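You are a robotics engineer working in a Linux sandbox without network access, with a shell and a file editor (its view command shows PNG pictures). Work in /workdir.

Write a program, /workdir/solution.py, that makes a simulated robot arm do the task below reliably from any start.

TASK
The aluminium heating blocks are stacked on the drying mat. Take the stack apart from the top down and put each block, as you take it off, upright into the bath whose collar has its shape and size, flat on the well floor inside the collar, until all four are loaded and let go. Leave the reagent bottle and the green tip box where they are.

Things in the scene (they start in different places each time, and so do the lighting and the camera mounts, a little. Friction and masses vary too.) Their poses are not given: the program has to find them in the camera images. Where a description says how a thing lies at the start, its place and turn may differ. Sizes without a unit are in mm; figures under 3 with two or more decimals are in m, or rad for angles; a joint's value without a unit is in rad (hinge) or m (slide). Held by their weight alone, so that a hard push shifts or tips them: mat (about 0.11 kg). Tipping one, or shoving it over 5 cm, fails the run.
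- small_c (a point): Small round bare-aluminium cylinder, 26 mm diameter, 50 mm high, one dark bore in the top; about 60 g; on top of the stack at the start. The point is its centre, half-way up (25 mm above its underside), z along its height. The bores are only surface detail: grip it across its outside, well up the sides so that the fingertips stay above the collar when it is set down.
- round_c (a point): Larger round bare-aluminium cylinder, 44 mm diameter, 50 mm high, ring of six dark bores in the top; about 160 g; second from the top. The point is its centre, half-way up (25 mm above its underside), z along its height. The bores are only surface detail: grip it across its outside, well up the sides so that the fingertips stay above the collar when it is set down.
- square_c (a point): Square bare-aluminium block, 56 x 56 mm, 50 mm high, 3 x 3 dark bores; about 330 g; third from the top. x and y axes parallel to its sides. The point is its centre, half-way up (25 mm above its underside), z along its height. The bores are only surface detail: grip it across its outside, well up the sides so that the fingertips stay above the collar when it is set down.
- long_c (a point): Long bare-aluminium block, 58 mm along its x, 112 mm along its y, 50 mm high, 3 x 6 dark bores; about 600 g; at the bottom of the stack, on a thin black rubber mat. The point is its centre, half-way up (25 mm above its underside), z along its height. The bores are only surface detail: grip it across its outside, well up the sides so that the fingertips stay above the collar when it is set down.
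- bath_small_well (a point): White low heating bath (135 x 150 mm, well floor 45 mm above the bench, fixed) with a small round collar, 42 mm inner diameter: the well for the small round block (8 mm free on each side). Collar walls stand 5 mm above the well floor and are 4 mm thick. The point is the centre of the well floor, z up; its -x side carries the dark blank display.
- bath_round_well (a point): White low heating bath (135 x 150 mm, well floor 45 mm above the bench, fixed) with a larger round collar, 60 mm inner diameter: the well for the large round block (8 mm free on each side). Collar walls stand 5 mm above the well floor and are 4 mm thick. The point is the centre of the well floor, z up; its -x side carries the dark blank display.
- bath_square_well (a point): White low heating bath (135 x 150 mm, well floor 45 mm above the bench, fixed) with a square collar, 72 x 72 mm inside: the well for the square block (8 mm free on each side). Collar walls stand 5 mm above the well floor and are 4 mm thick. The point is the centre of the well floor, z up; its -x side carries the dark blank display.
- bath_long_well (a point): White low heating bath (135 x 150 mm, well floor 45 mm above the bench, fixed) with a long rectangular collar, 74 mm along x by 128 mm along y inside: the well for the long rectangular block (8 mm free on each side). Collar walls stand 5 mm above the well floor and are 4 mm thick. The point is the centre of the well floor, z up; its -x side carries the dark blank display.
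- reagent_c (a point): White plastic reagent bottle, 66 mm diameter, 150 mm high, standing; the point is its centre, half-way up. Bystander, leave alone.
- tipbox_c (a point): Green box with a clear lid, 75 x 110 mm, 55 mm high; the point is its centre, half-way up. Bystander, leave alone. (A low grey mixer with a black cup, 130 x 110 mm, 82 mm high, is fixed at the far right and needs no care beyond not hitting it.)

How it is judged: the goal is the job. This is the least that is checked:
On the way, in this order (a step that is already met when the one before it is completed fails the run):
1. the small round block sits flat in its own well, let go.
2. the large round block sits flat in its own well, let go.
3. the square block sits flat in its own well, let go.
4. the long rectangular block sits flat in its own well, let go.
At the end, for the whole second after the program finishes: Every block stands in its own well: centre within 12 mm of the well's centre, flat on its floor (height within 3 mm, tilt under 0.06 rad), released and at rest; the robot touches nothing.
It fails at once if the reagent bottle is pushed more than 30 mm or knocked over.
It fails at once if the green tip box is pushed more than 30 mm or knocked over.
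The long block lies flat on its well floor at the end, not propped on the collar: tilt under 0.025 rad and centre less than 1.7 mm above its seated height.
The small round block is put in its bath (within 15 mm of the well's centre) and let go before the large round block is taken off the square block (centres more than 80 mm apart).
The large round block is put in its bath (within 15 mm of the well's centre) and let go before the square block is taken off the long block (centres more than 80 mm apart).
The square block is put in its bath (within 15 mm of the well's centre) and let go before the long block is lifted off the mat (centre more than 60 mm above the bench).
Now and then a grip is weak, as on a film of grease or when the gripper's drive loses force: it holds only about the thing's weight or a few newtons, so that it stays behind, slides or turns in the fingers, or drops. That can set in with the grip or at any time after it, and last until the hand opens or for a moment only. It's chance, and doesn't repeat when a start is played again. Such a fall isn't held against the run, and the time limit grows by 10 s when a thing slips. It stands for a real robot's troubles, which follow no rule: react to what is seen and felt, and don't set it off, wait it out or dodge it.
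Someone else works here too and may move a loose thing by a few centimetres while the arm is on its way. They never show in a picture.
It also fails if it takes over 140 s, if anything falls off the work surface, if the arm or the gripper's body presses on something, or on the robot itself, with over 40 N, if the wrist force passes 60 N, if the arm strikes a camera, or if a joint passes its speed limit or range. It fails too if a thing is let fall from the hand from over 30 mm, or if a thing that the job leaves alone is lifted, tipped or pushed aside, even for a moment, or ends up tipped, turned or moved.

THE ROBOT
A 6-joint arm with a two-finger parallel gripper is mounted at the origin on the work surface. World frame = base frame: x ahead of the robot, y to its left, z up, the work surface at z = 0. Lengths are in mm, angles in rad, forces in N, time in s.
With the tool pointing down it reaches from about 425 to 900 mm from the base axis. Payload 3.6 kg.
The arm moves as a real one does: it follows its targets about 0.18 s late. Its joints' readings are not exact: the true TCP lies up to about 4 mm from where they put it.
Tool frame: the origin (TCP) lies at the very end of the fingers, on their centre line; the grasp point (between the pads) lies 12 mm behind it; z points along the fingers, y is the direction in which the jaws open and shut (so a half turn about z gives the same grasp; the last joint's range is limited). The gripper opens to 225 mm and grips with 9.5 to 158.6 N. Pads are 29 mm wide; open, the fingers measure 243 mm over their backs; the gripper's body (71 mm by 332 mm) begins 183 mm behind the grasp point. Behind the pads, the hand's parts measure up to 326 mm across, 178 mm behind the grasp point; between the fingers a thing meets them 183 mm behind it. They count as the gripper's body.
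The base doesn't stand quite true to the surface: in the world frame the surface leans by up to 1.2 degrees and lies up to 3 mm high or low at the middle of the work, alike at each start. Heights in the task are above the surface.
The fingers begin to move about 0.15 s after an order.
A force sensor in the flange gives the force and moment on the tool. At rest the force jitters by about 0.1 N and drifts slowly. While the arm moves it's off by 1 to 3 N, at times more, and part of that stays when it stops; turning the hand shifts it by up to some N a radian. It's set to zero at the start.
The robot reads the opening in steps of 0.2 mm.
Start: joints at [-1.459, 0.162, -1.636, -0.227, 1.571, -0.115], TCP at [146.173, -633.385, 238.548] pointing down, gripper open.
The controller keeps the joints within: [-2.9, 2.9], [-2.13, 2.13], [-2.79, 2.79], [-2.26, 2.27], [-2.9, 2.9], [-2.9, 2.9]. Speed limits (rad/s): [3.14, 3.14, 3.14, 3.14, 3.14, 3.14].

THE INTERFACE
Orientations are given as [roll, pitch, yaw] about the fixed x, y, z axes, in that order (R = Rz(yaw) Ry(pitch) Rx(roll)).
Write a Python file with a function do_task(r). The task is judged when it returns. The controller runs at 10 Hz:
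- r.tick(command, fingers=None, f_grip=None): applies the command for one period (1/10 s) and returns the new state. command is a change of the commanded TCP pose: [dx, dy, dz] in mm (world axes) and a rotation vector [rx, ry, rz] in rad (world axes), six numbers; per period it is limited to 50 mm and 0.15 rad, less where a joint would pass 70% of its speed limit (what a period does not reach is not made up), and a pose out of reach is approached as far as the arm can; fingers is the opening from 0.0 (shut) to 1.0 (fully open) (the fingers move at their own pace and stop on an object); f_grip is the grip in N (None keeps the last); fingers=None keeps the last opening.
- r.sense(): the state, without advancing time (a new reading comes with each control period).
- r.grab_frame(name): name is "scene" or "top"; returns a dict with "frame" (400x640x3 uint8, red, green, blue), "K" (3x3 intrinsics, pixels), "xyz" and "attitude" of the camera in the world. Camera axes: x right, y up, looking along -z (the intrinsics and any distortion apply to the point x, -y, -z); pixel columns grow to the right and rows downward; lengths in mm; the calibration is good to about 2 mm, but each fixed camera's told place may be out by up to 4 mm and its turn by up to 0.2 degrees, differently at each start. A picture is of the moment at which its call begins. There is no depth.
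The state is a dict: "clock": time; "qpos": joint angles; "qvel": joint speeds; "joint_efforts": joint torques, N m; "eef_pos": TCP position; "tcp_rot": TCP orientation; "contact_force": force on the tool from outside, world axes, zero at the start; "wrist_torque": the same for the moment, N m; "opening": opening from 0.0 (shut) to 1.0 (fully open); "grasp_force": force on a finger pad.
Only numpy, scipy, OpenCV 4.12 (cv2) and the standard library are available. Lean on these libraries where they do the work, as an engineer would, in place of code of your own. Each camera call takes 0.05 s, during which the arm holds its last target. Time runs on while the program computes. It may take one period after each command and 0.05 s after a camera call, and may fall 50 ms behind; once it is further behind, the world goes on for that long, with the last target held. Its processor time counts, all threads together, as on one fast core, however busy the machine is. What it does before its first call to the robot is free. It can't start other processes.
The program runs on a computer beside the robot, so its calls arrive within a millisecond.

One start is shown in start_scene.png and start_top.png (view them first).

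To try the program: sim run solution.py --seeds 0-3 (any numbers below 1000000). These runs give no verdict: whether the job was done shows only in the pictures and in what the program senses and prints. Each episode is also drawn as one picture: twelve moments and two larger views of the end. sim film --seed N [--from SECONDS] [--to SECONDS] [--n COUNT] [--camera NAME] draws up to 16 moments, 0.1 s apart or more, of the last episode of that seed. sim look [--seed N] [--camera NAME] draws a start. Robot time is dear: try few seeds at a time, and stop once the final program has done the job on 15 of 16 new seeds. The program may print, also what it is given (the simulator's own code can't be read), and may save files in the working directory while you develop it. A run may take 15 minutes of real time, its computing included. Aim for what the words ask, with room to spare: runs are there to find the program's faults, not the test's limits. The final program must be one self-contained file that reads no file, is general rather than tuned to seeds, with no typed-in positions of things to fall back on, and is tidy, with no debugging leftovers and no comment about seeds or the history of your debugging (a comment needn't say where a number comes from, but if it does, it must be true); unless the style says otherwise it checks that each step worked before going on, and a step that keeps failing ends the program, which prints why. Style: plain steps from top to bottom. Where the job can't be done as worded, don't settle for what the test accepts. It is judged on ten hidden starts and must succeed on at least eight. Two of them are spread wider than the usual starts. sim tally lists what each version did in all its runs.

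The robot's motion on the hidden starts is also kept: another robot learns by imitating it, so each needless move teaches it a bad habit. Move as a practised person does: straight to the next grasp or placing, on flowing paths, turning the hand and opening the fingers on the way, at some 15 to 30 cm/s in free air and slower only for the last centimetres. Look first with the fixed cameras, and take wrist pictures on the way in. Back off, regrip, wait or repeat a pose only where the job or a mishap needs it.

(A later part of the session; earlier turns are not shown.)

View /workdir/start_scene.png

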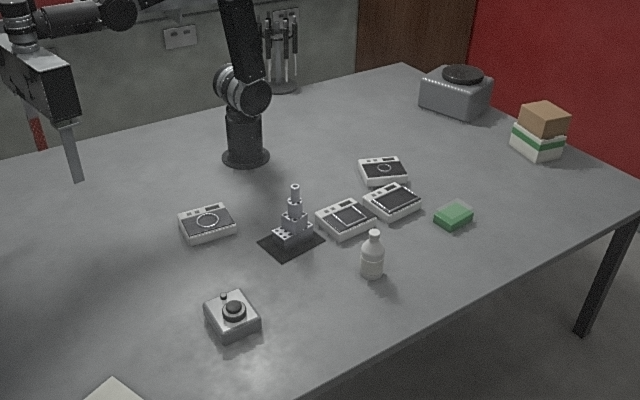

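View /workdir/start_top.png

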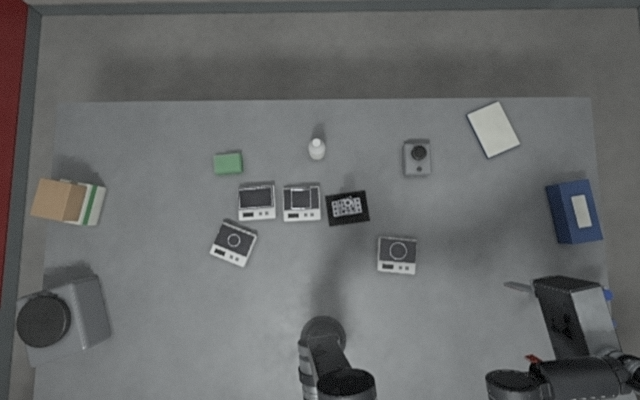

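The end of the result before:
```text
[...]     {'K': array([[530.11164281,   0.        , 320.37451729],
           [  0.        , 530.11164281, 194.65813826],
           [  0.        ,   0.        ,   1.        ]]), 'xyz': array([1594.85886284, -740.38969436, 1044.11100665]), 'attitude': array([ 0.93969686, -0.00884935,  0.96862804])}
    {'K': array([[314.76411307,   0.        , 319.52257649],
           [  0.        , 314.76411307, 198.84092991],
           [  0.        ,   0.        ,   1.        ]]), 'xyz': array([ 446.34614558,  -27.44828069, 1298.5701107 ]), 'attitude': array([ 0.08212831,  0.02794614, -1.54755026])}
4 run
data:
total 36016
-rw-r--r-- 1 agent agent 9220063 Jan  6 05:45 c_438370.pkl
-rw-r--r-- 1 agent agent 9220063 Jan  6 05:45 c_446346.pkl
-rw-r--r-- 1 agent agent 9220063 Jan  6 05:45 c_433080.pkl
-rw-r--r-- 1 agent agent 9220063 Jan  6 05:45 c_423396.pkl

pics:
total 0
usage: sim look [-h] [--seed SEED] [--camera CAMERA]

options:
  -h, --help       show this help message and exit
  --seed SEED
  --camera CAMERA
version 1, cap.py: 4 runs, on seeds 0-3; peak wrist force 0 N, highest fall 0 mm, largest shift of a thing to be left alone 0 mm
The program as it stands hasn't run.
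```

```bash
cd /workdir; mv data/c_438370.pkl data/s0.pkl; mv data/c_423396.pkl data/s1.pkl; mv data/c_433080.pkl data/s2.pkl; mv data/c_446346.pkl data/s3.pkl
cat > v.py <<'E'
import pickle,numpy as np,cv2
T=[];S=[]
for s in range(4):
    d=pickle.load(open(f'data/s{s}.pkl','rb'))
    t=np.array([f['frame'] for f in d['top']],float); c=np.array([f['frame'] for f in d['scene']],float)
    print(t.std(0).mean(),c.std(0).mean(),d['top'][0].keys(),[f['xyz'][0] for f in d['top']])
    T.append(cv2.resize(t.mean(0)[110:310,170:490,::-1],None,fx=3,fy=3,interpolation=cv2.INTER_CUBIC))
    S.append(cv2.resize(c.mean(0)[130:330,160:480,::-1],None,fx=3,fy=3,interpolation=cv2.INTER_CUBIC))
for n,L in(('t',T),('s',S)): cv2.imwrite(f'pics/{n}.png',np.vstack([np.hstack(L[:2]),np.hstack(L[2:])]).clip(0,255).astype('uint8'))
E
python3 v.py
```

View /workdir/pics/t.png

View /workdir/pics/s.png

```text
1.572255415827165 2.416862601358956 dict_keys(['frame', 'K', 'xyz', 'attitude']) [np.float64(438.37093470908815), np.float64(438.37093470908815), np.float64(438.37093470908815), np.float64(438.37093470908815), np.float64(438.37093470908815), np.float64(438.37093470908815)]
1.4919371877438647 2.351273505977641 dict_keys(['frame', 'K', 'xyz', 'attitude']) [np.float64(423.3964238166291), np.float64(423.3964238166291), np.float64(423.3964238166291), np.float64(423.3964238166291), np.float64(423.3964238166291), np.float64(423.3964238166291)]
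1.7665232763581526 2.250674056870834 dict_keys(['frame', 'K', 'xyz', 'attitude']) [np.float64(433.0807581671985), np.float64(433.0807581671985), np.float64(433.0807581671985), np.float64(433.0807581671985), np.float64(433.0807581671985), np.float64(433.0807581671985)]
1.6297100687551052 2.1304883430056445 dict_keys(['frame', 'K', 'xyz', 'attitude']) [np.float64(446.34614557684995), np.float64(446.34614557684995), np.float64(446.34614557684995), np.float64(446.34614557684995), np.float64(446.34614557684995), np.float64(446.34614557684995)]
```

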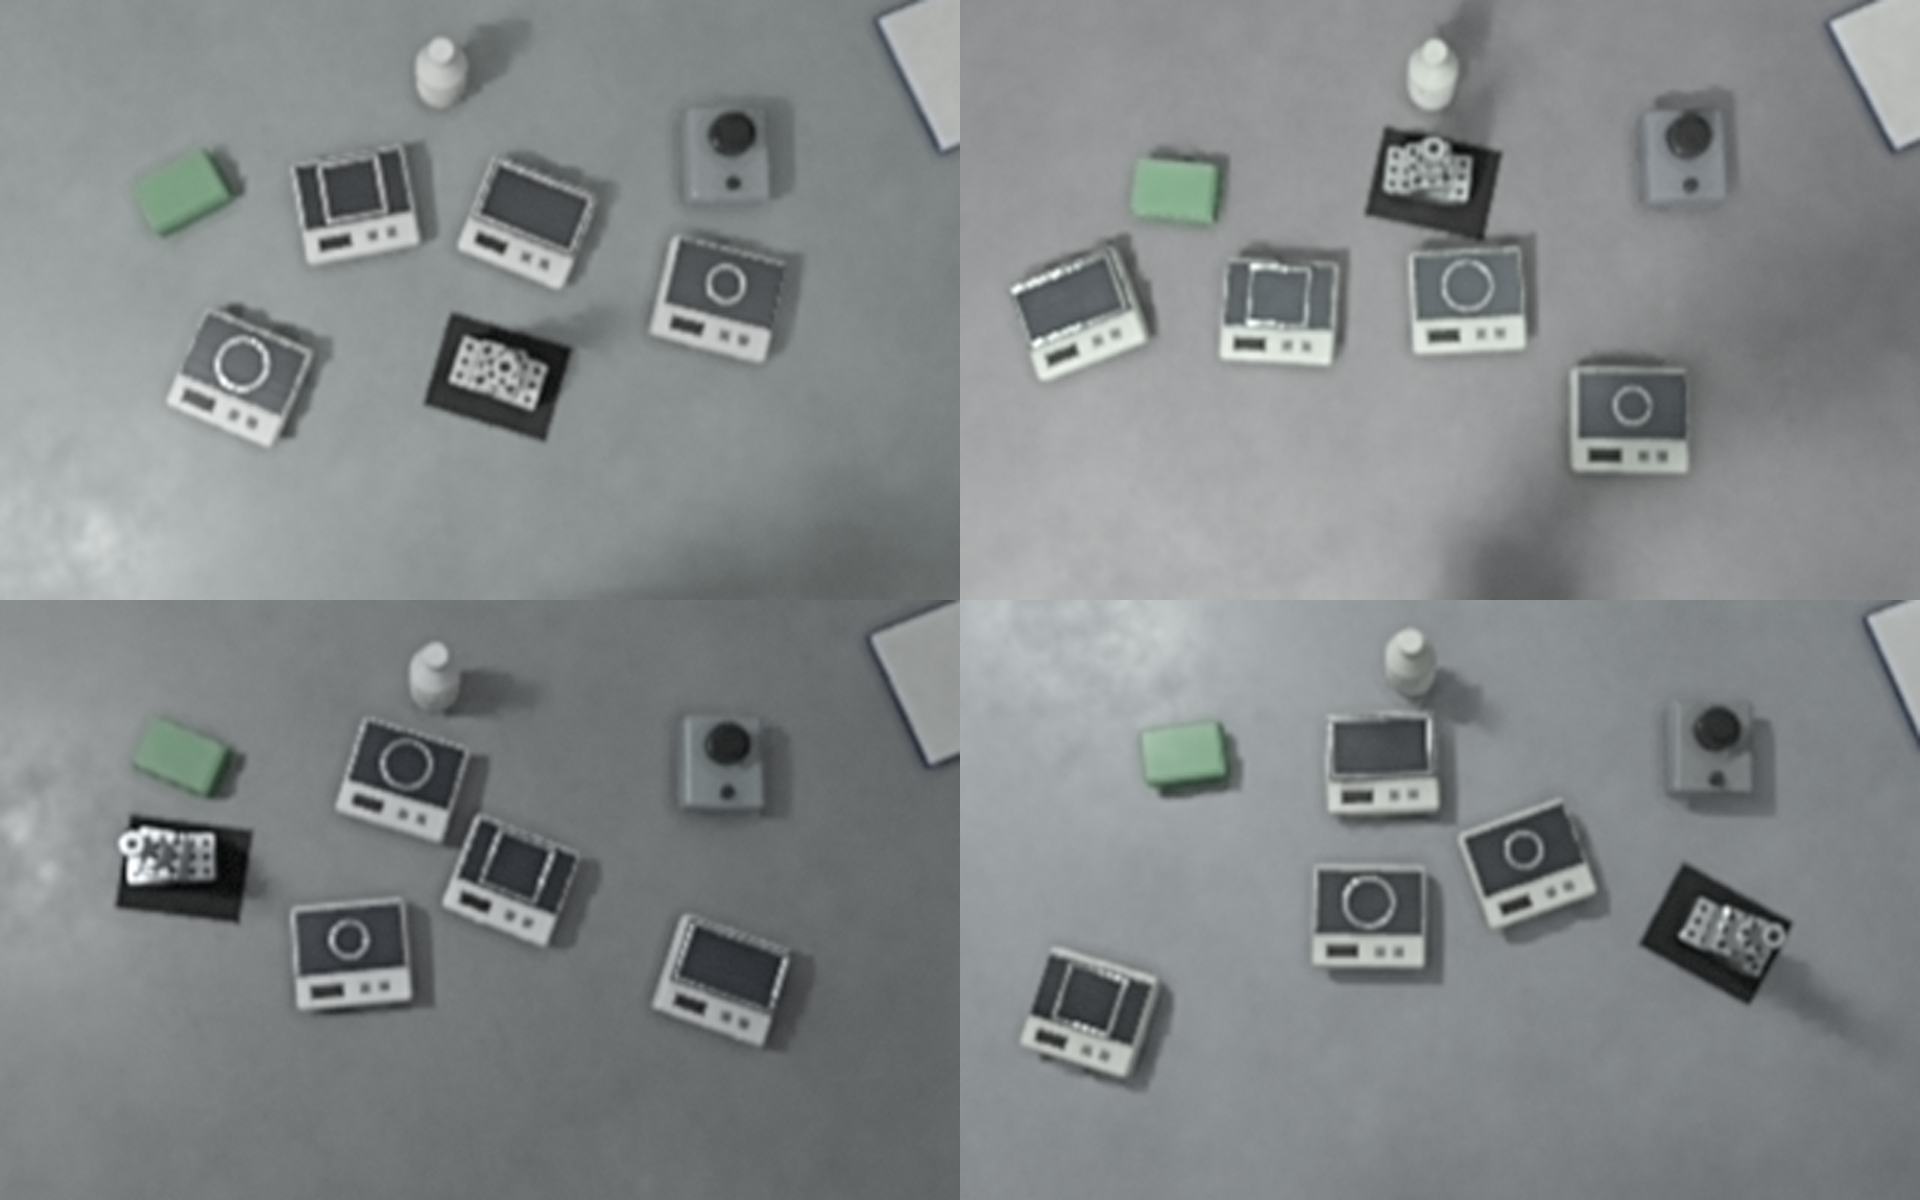

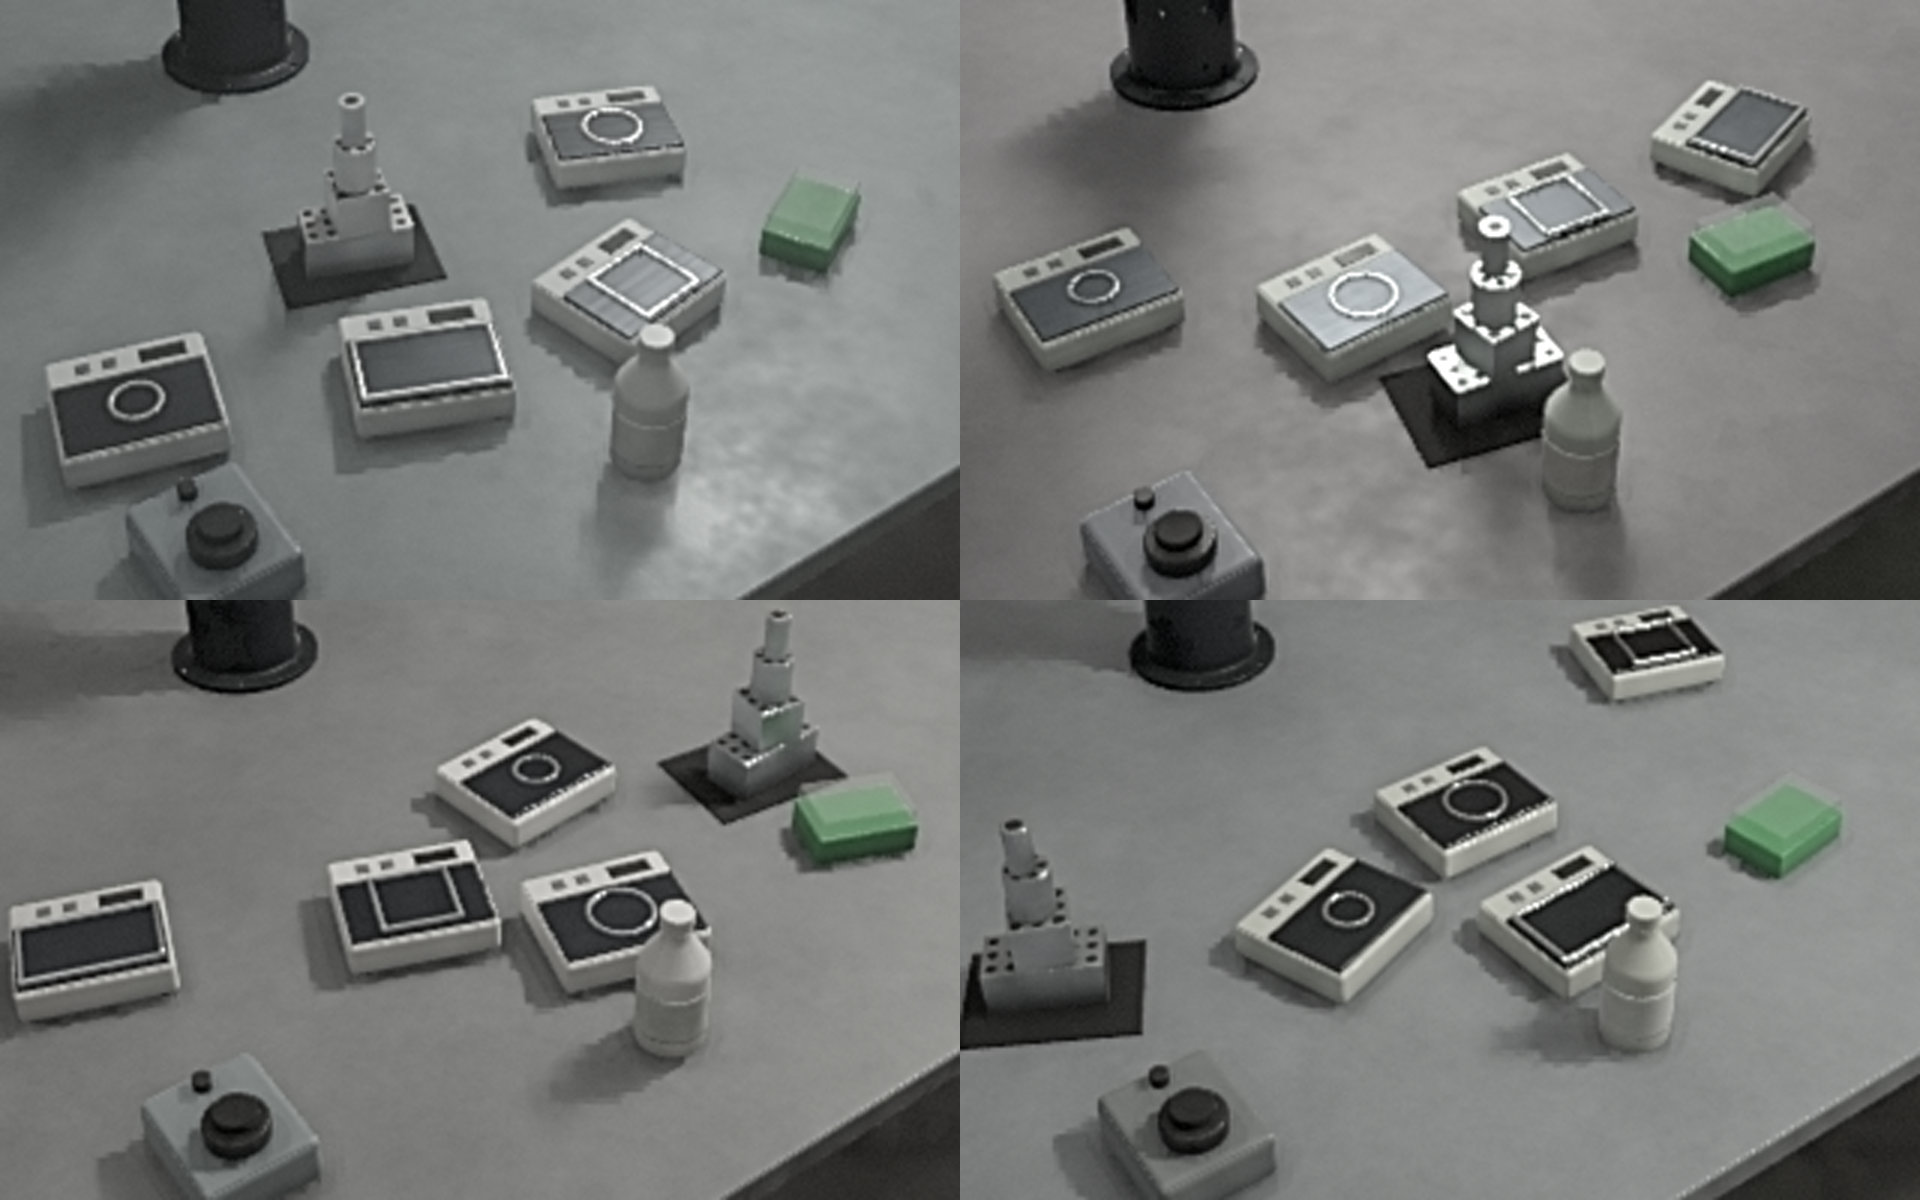

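```bash
cd /workdir; cat > u.py <<'E'
import pickle,numpy as np,cv2
from scipy.spatial.transform import Rotation as Ro
def load(s):
    d=pickle.load(open(f'data/s{s}.pkl','rb')); o={'s':d['s']}
    for n in('top','scene'):
        o[n]=dict(d[n][0]); o[n]['frame']=np.mean([f['frame'] for f in d[n]],0).astype('float32')
    return o
def proj(f,P):
    q=(np.asarray(P,float)-f['xyz'])@Ro.from_euler('xyz',f['attitude']).as_matrix()*[1,-1,-1]
    q=q@f['K'].T; return q[...,:2]/q[...,2:]
def back(f,uv,z):
    d=Ro.from_euler('xyz',f['attitude']).as_matrix()@(np.linalg.inv(f['K'])@[*uv,1]*[1,-1,-1]); return f['xyz']+d*(z-f['xyz'][2])/d[2]
def rect(f,c,z,yaw,half,res):
    a=np.arange(-half,half,res); X,Y=np.meshgrid(a,-a)
    P=np.stack([c[0]+X*np.cos(yaw)-Y*np.sin(yaw),c[1]+X*np.sin(yaw)+Y*np.cos(yaw),X*0+z],-1)
    return cv2.remap(f['frame'],proj(f,P).astype('float32'),None,cv2.INTER_CUBIC)
def save(n,im): cv2.imwrite(f'pics/{n}.png',im.clip(0,255).astype('uint8')[...,::-1] if im.ndim==3 else im.clip(0,255).astype('uint8'))
E
cat > v.py <<'E'
from u import *
d=load(1);rows=[]
for n in('top','scene'):
    row=[]
    for uv,yaw,z in[((1632,405),0,45),((1467,286),.03,45),((1279,295),-.06,45),((1069,298),.33,45)]:
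        c=back(d['top'],((uv[0]-960)/3+170-.33,uv[1]/3+110-.33),50);print(c)
        im=rect(d[n],c,z,yaw,120,.5)
        for k in range(0,480,40): im[k,::4]=im[::4,k]=(255,0,0) if k==240 else (255,255,0)
        row.append(im)
    rows.append(np.hstack(row))
save('a',np.vstack(rows))
save('b',np.hstack([cv2.resize(d['scene']['frame'][:200,:160],None,fx=5,fy=5,interpolation=2),cv2.resize(d['top']['frame'][200:,460:],None,fx=5,fy=5,interpolation=2)]))
E
python3 v.py; sim look --seed 4
```

View /workdir/pics/a.png

View /workdir/pics/b.png

```text
[ 382.62838258 -291.15731561   50.        ]
[542.52117161 -81.39980168  50.        ]
[536.04906258 167.90482644  50.        ]
[538.19278331 448.34530966  50.        ]
[ 382.62838258 -291.15731561   50.        ]
[542.52117161 -81.39980168  50.        ]
[536.04906258 167.90482644  50.        ]
[538.19278331 448.34530966  50.        ]
picture: /workdir/pics/look_1.png
```

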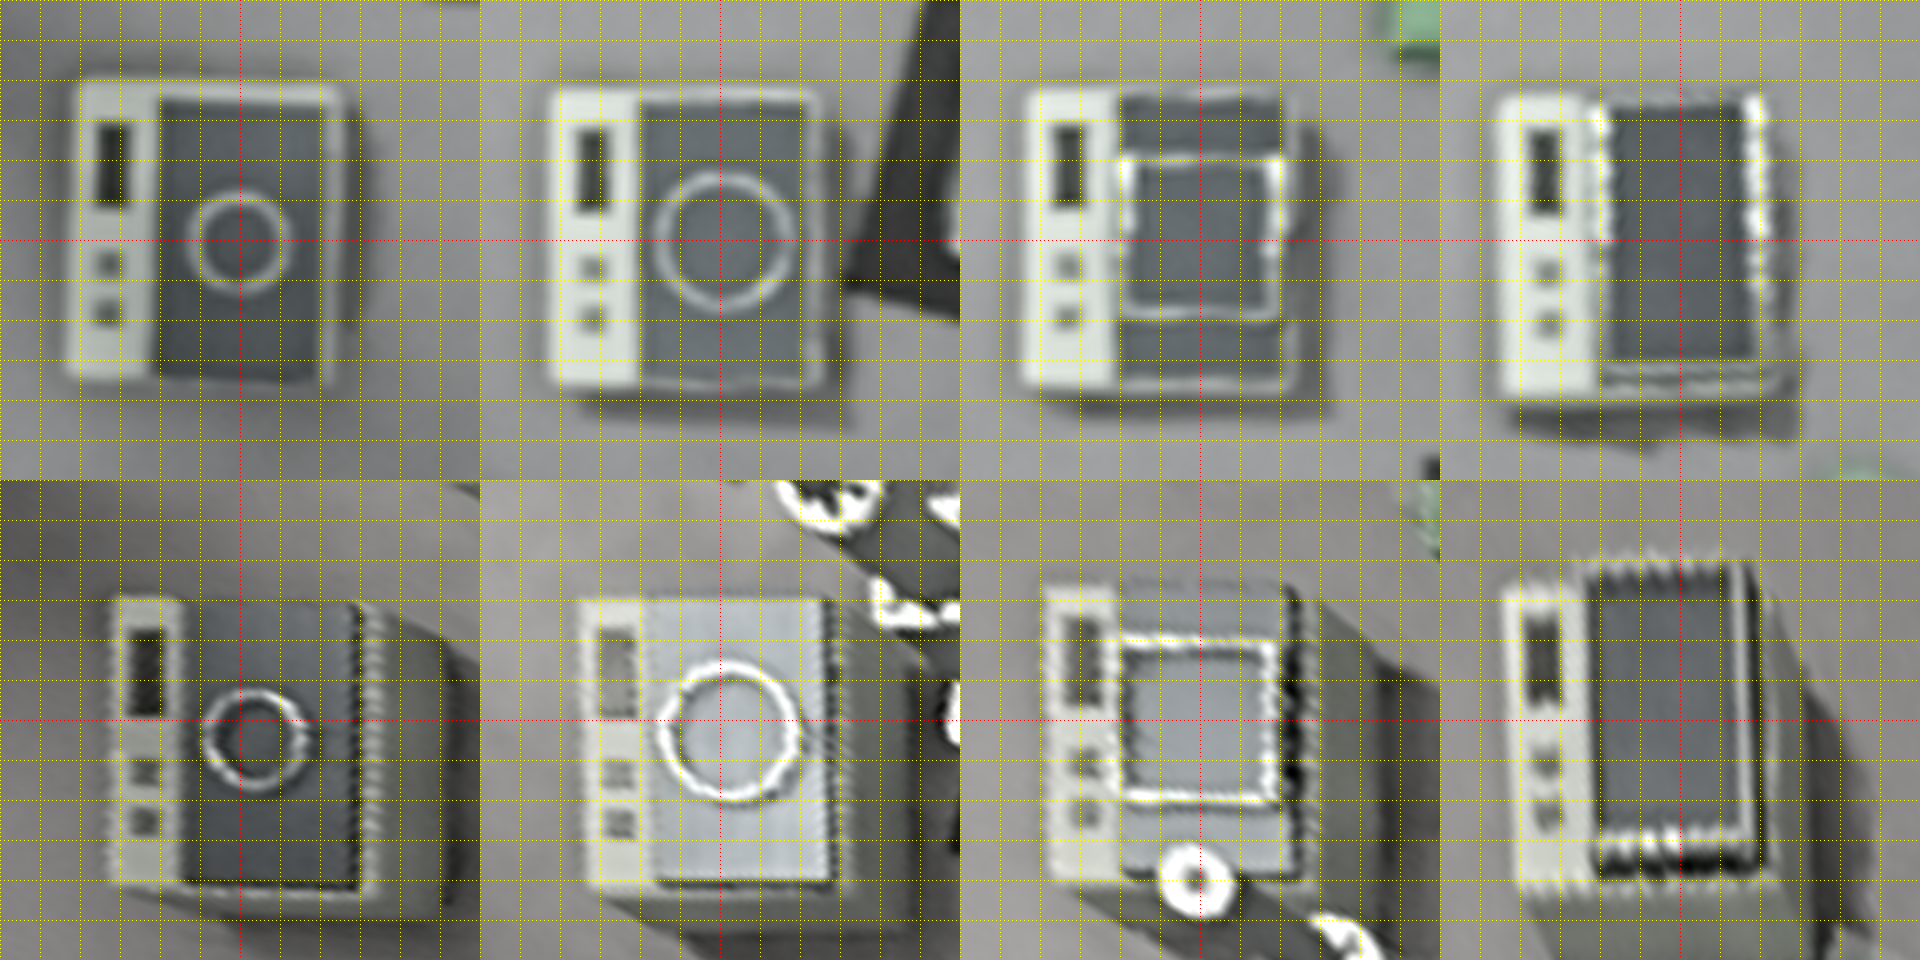

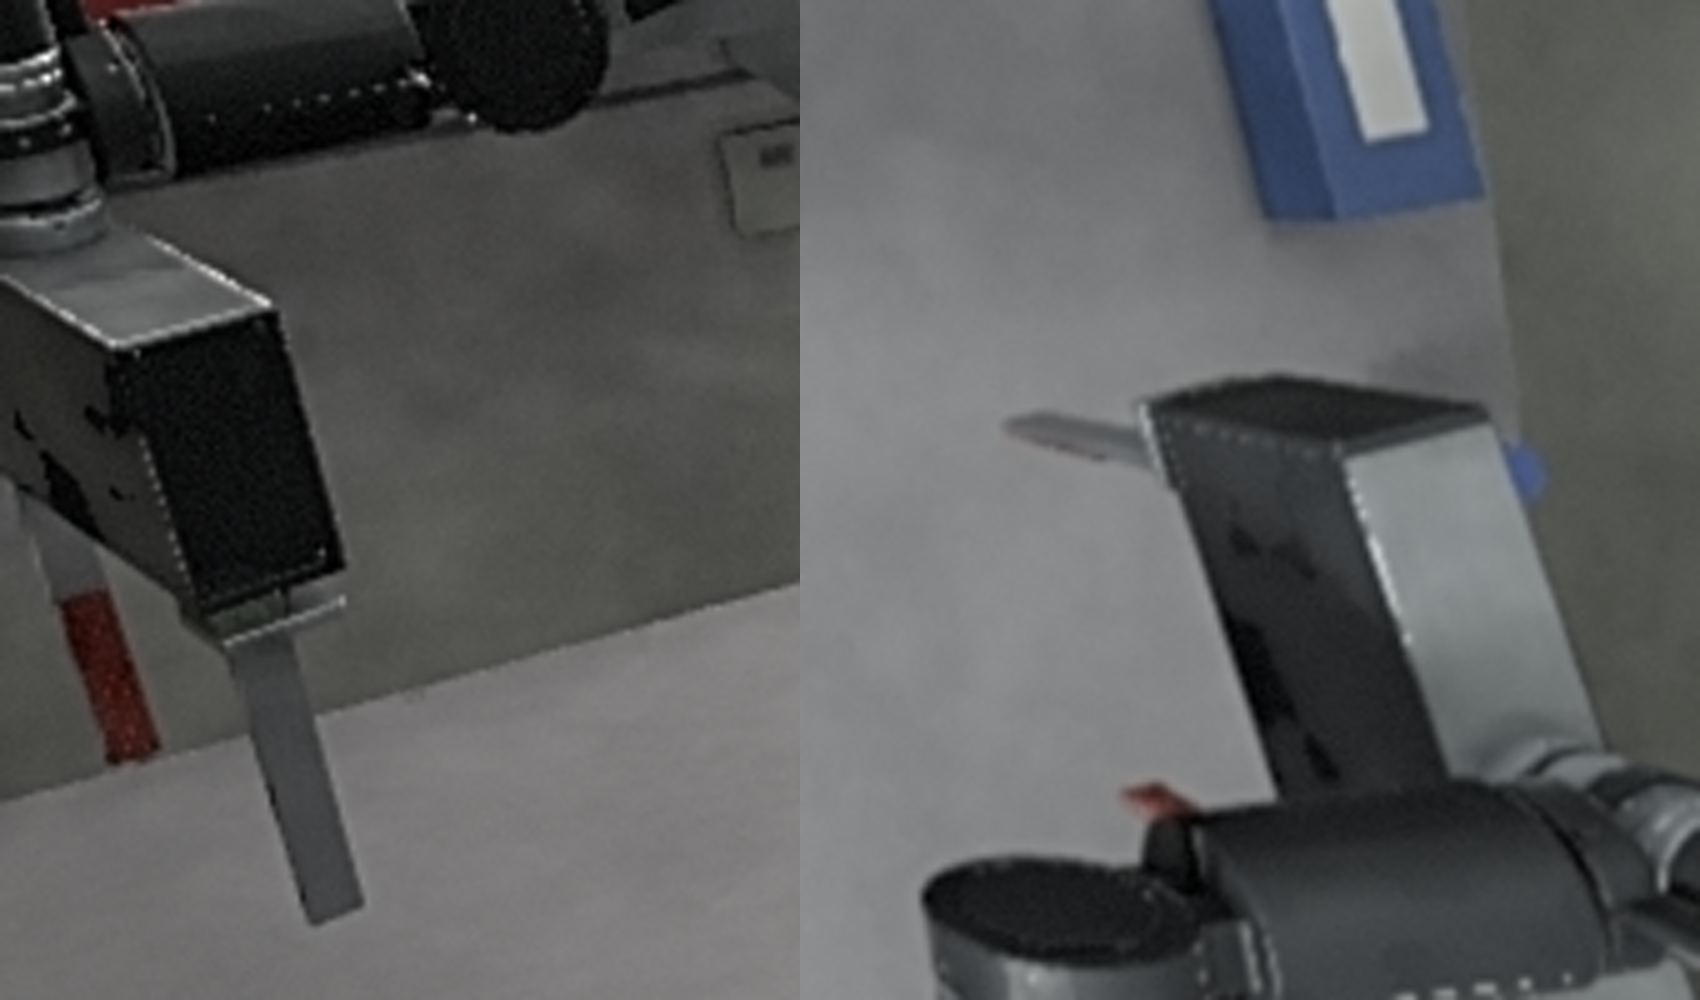

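```bash
cd /workdir; cat > cal.py <<'E'
import numpy as np, pickle
from scipy.spatial.transform import Rotation as Ro
def do_task(r):
    s=r.sense(); p=s['eef_pos'].copy(); R=Ro.from_euler('xyz',s['tcp_rot']); log=[];pics=[]
    def tick(q,Q,f=None):
        nonlocal p,R
        s=r.tick(np.r_[q-p,(Q*R.inv()).as_rotvec()],fingers=f); p=q;R=Q;log.append((p.copy(),s)); return s
    def go(q,yaw,f=None,v=250):
        q=np.array(q,float);p0=p;R0=R;w=(Ro.from_euler('xyz',[np.pi,0,yaw])*R.inv()).as_rotvec()
        n=int(max(np.linalg.norm(q-p)/v*15,np.linalg.norm(w)*15,6))
        for i in range(1,n+1):
            t=i/n;t=t*t*(3-2*t);tick(p0+(q-p0)*t,Ro.from_rotvec(w*t)*R0,f)
    def pic():
        for i in range(4): tick(p,R)
        pics.append((r.sense(),r.grab_frame('top'),r.grab_frame('scene')))
    pic()
    for x,y in[(250,-560),(560,-480),(700,-210),(830,170),(380,290),(340,600)]:
        go([x,y,250],-1.57,.3);pic();go([x,y,22],-1.57);pic()
        f0=r.sense()['contact_force']
        for i in range(70):
            s=tick(p-[0,0,.6],R)
            if s['contact_force'][2]-f0[2]>2.5:break
        print(s['eef_pos'],p,s['contact_force']-f0,s['wrist_torque'],s['qpos'])
        s=tick(p+[0,0,2],R);print('   ',s['eef_pos'][2],s['contact_force']-f0)
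        go([x,y,250],-1.57)
    pickle.dump((log,pics),open('/workdir/data/cal.pkl','wb'))
E
sim run cal.py --seeds 1
cat > v.py <<'E'
from u import *
log,pics=pickle.load(open('data/cal.pkl','rb'))
np.set_printoptions(precision=2,suppress=True,linewidth=150)
for p,s in log[:36]: print(round(s['clock'],2),p,s['eef_pos'],round(s['opening']*225,1),s['contact_force'])
rows=[]
for c in(1,2):
  row=[]
  for P in pics[1:]:
    s=P[0];f=P[c];R=Ro.from_euler('xyz',s['tcp_rot']).as_matrix()
    uv=proj(f,s['eef_pos']+[0,0,20]).round();k=5
    im=cv2.warpAffine(f['frame'],np.array([[k,0,160-k*uv[0]],[0,k,160-k*uv[1]]]),(320,320),flags=2)
    for sg in(-1,1):
      for x in(-14.5,14.5):
        for t in(0,9):
          q=(proj(f,s['eef_pos']+R@[x,sg*(s['opening']*112.5+t),0])-uv)*k+160
          cv2.circle(im,tuple(q.round().astype(int).tolist()),1,(0,255,0),-1)
    row.append(im)
  rows+=[np.hstack(row[:6]),np.hstack(row[6:])]
save('a',np.vstack(rows))
E
python3 v.py
```

View /workdir/pics/a.png

```text
seed 1: ran (62.2 s)
  peaks (forces smoothed over 0.04 s; joint_speed as a share of its limit): {'wrist_N': 39.57, 'joint_speed': 0.32}
  printed:
    [ 249.91872625 -560.43573307  -11.50652913] [ 250.  -560.   -13.4] [-5.13413524 14.08009204 23.65957154] [5.33882403 1.68583326 0.06186139] [-1.27302798  0.44384665 -2.13686085 -1.01128193  1.57003783  0.29675079]
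        -11.542698117744942 [-7.10969869 20.15189693 33.17757727]
    [ 560.08982618 -480.40585061  -10.82486944] [ 560.  -480.   -12.8] [-7.52669638  8.30211651 16.72656374] [ 3.07226982  3.14536214 -0.18858688] [-0.8100489   0.63479173 -1.74348409 -0.80851849  1.56995229  0.76001796]
        -10.86304572326521 [-10.64544795  11.62749181  22.9546195 ]
    [ 700.06346058 -210.54225192   -6.09295002] [ 700. -210.   -8.] [-8.56778248  3.49666292 14.56954755] [ 1.41954759  3.50470249 -0.09398602] [-0.39382765  0.61553703 -1.76280477 -0.80820618  1.56929501  1.17621319]
        -6.123307234743459 [-11.9858671    5.57864286  20.17091578]
    [8.30011618e+02 1.69951903e+02 7.61633691e-01] [ 8.3e+02  1.7e+02 -8.0e-01] [-1.33549897 -0.49279806  3.34312037] [-0.02859679  0.46778372  0.00311708] [ 0.11373721  0.81600013 -1.32336633 -0.56837197  1.57044567  1.68374718]
        0.6923137703474195 [-6.20498526 -1.41470683  8.67541999]
    [380.10234172 289.65508033   4.37627845] [380.  290.    2.8] [-1.3115998  -0.82198901  4.66110303] [-0.30838057  0.69197904  0.03055414] [ 0.4948548   0.18737492 -2.49938786 -1.1154874   1.5697785   2.06487815]
        4.206212396946289 [-11.26390128  -8.16030116  24.86196781]
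    [339.78358558 599.9931293   10.0455306 ] [340.  600.    8.2] [-4.04403165 -8.62507127 14.33483972] [-2.91533288  2.20541546  0.35058597] [ 0.94700027  0.51878452 -1.88463387 -0.83212617  1.57050537  2.51656523]
        9.987425205595159 [ -6.49424697 -13.68001002  21.0517286 ]
seed 1 drawn, picture: /workdir/pics/film_5_1.png
1 run
0.1 [ 146.14 -633.09  238.04] [ 146.14 -633.09  238.06] 225.0 [ 0.27 -0.03  0.24]
0.2 [ 146.14 -633.09  238.04] [ 146.14 -633.09  238.05] 225.0 [-0.1  -0.09  0.07]
0.3 [ 146.14 -633.09  238.04] [ 146.14 -633.08  238.03] 225.0 [-0.2  -0.13  0.31]
0.4 [ 146.14 -633.09  238.04] [ 146.15 -633.08  238.04] 225.0 [0.24 0.03 0.19]
0.6 [ 151.9  -629.04  238.7 ] [ 146.14 -633.09  238.05] 225.0 [-0.02 -0.13  0.33]
0.7 [ 166.73 -618.6   240.41] [ 148.81 -632.5   238.74] 222.1 [-2.35 -1.56 -1.82]
0.8 [ 187.02 -604.32  242.75] [ 158.57 -627.41  241.31] 210.3 [-2.32 -1.79  0.27]
0.9 [ 209.12 -588.77  245.29] [ 174.47 -617.72  243.85] 197.0 [-1.45 -1.36  0.63]
1.0 [ 229.41 -574.49  247.63] [ 194.11 -604.42  246.28] 183.7 [-0.71 -0.86  1.32]
1.1 [ 244.25 -564.05  249.34] [ 214.28 -590.48  248.68] 170.1 [-0.63  0.15  0.3 ]
1.2 [ 250. -560.  250.] [ 231.49 -578.38  250.72] 156.6 [1.08 1.07 0.33]
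1.3 [ 250. -560.  250.] [ 242.6  -570.39  252.03] 143.1 [0.83 0.87 1.53]
1.4 [ 250. -560.  250.] [ 247.54 -565.93  252.12] 129.6 [0.21 0.01 0.83]
1.5 [ 250. -560.  250.] [ 249.17 -563.21  251.39] 116.1 [-0.61 -0.58  0.19]
1.6 [ 250. -560.  250.] [ 249.73 -561.85  250.99] 102.5 [-0.93 -0.33  0.08]
1.8 [ 250.   -560.    246.16] [ 249.99 -560.6   250.4 ] 75.5 [-0.94 -0.8   2.  ]
1.9 [ 250.   -560.    235.47] [ 249.42 -558.34  247.2 ] 68.6 [-0.6  -0.26  0.44]
2.0 [ 250.   -560.    219.18] [ 249.65 -558.79  242.66] 67.6 [-1.41  0.52  2.31]
2.1 [ 250.   -560.    198.53] [ 250.05 -559.87  232.51] 67.6 [-0.92 -0.25  2.92]
2.2 [ 250.   -560.    174.76] [ 250.11 -560.03  215.56] 67.6 [-0.32 -0.02  1.12]
2.3 [ 250.   -560.    149.13] [ 250.2  -560.34  194.6 ] 67.6 [-0.09 -0.04  1.58]
2.4 [ 250.   -560.    122.87] [ 250.28 -560.62  170.84] 67.6 [-0.87 -1.    2.05]
2.5 [ 250.   -560.     97.24] [ 250.35 -560.81  145.52] 67.6 [-0.54 -0.02  0.73]
2.6 [ 250.   -560.     73.47] [ 250.37 -560.88  119.9 ] 67.6 [-1.37 -0.03  0.41]
2.7 [ 250.   -560.     52.82] [ 250.37 -560.85   95.31] 67.6 [-1.05 -0.99  0.56]
2.8 [ 250.   -560.     36.53] [ 250.32 -560.68   72.89] 67.6 [-1.17 -0.65  0.3 ]
2.9 [ 250.   -560.     25.84] [ 250.22 -560.43   53.95] 67.6 [-1.46 -0.17 -1.08]
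3.0 [ 250. -560.   22.] [ 250.14 -560.13   39.72] 67.6 [-1.74 -0.7  -1.29]
3.1 [ 250. -560.   22.] [ 250.14 -560.08   31.04] 67.6 [-1.36 -0.36 -0.84]
3.2 [ 250. -560.   22.] [ 250.21 -560.33   26.69] 67.6 [-0.56 -0.35 -0.28]
3.3 [ 250. -560.   22.] [ 250.24 -560.45   24.68] 67.6 [-1.34 -0.85  0.32]
3.4 [ 250. -560.   22.] [ 250.22 -560.44   23.66] 67.6 [-1.09 -0.46  0.87]
3.6 [ 250.  -560.    21.4] [ 250.2  -560.35   22.79] 67.6 [-0.86 -0.26  0.27]
3.7 [ 250.  -560.    20.8] [ 250.19 -560.3    22.33] 67.6 [-0.96 -0.5   0.32]
3.8 [ 250.  -560.    20.2] [ 250.17 -560.28   21.75] 67.6 [-0.74 -0.23  0.32]
3.9 [ 250.  -560.    19.6] [ 250.18 -560.25   21.13] 67.6 [-1.33 -0.16  0.53]
```

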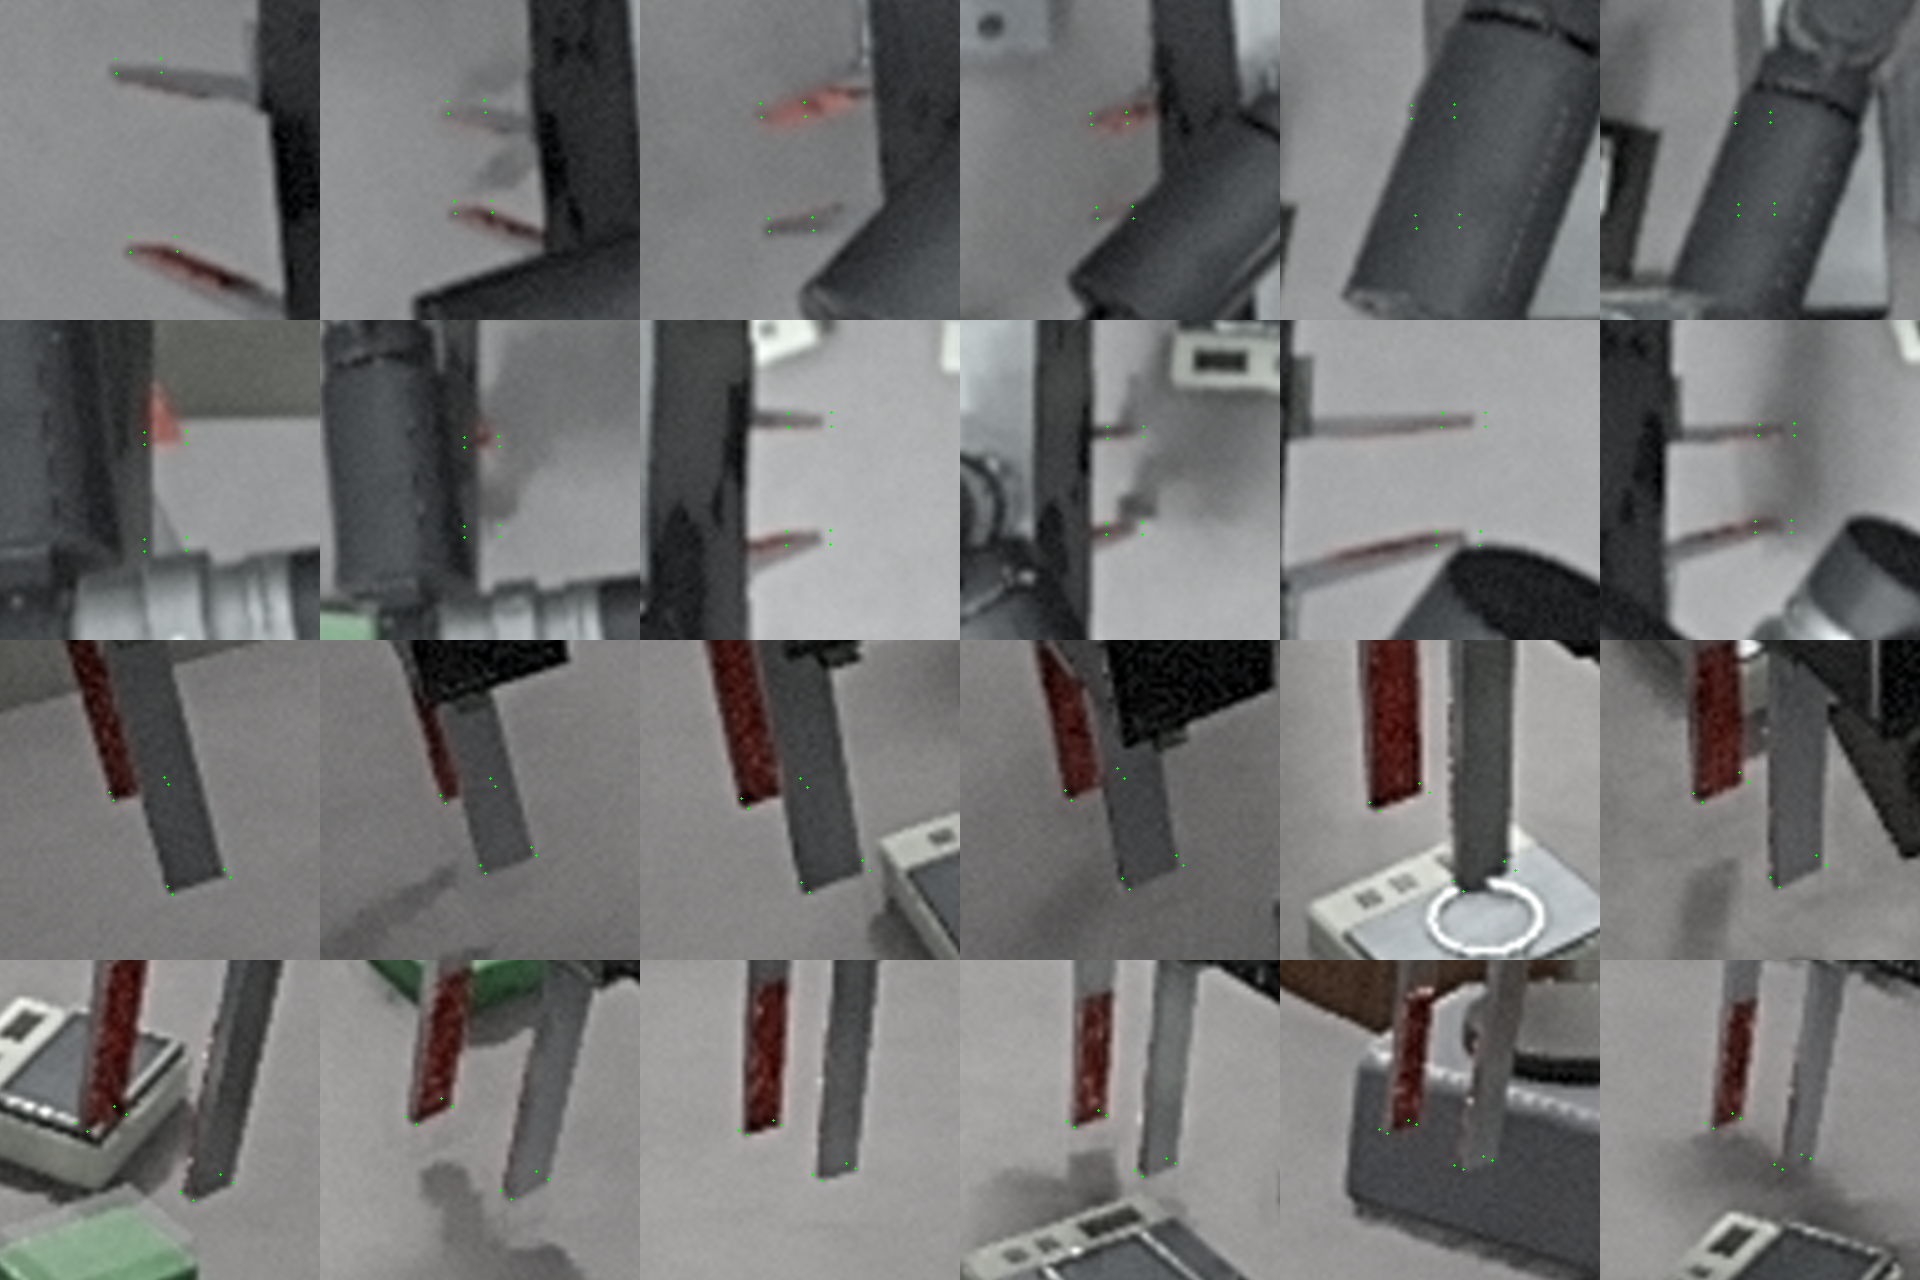

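```bash
cd /workdir; cat > v.py <<'E'
from u import *
from scipy.ndimage import map_coordinates as mc
def bow(f,a,b):
    g=f['frame'].mean(2);a=np.array(a,float);b=np.array(b,float);t=np.linspace(0,1,120);d=(b-a)/np.linalg.norm(b-a);n=np.array([-d[1],d[0]])
    o=np.arange(-14,14,.1);P=a+t[:,None,None]*(b-a)+o[None,:,None]*n
    v=abs(np.gradient(mc(cv2.GaussianBlur(g,(0,0),1),[P[...,1],P[...,0]],order=3,mode='nearest'),axis=1));e=o[v.argmax(1)]
    ok=np.ones(120,bool)
    for th in(6,3,2,1,.6): c=np.polyfit(2*t[ok]-1,e[ok],2);ok=abs(np.polyval(c,2*t-1)-e)<th
    return c.round(2),ok.sum()
rows=[]
for s,uv in enumerate([(498,376),(473,183),(184,268),(756,334)]):
    d=load(s)
    for n,a,b in(('top',(70,101),(470,98)),('top',(60,12),(600,5)),('scene',(320,390),(630,212))):
        try: print(s,n,bow(d[n],a,b))
        except Exception: pass
    c=back(d['top'],(uv[0]/3+170,uv[1]/3+110),0);z=.1-.0028*c[0]+.0186*c[1]
    u=proj(d['scene'],c+[0,0,95]).round();k=5.5
    rows.append(np.vstack([rect(d['top'],c,z+53,0,96,.4),cv2.warpAffine(d['scene']['frame'],np.array([[k,0,240-k*u[0]],[0,k,240-k*u[1]]]),(480,520),flags=2)]))
save('a',np.hstack(rows))
E
python3 v.py 2>/dev/null
```

View /workdir/pics/a.png

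```text
0 top (array([-0.04,  0.89, -0.17]), np.int64(119))
0 top (array([-0.1 ,  3.23, -6.16]), np.int64(120))
0 scene (array([  0.58,  -3.68, -11.58]), np.int64(109))
1 top (array([ 0.2 , -2.44,  4.54]), np.int64(119))
1 top (array([-5.5 ,  8.49,  1.13]), np.int64(19))
1 scene (array([  2.99,  -3.29, -10.44]), np.int64(71))
2 top (array([-0.11,  6.64,  0.76]), np.int64(120))
2 top (array([-5.12,  0.45,  5.22]), np.int64(12))
2 scene (array([  6.32,   1.  , -13.62]), np.int64(71))
3 top (array([-0.14,  5.15, -5.13]), np.int64(120))
3 top (array([ 0.99, -4.06,  9.08]), np.int64(18))
3 scene (array([  6.78,   4.76, -12.37]), np.int64(39))
```

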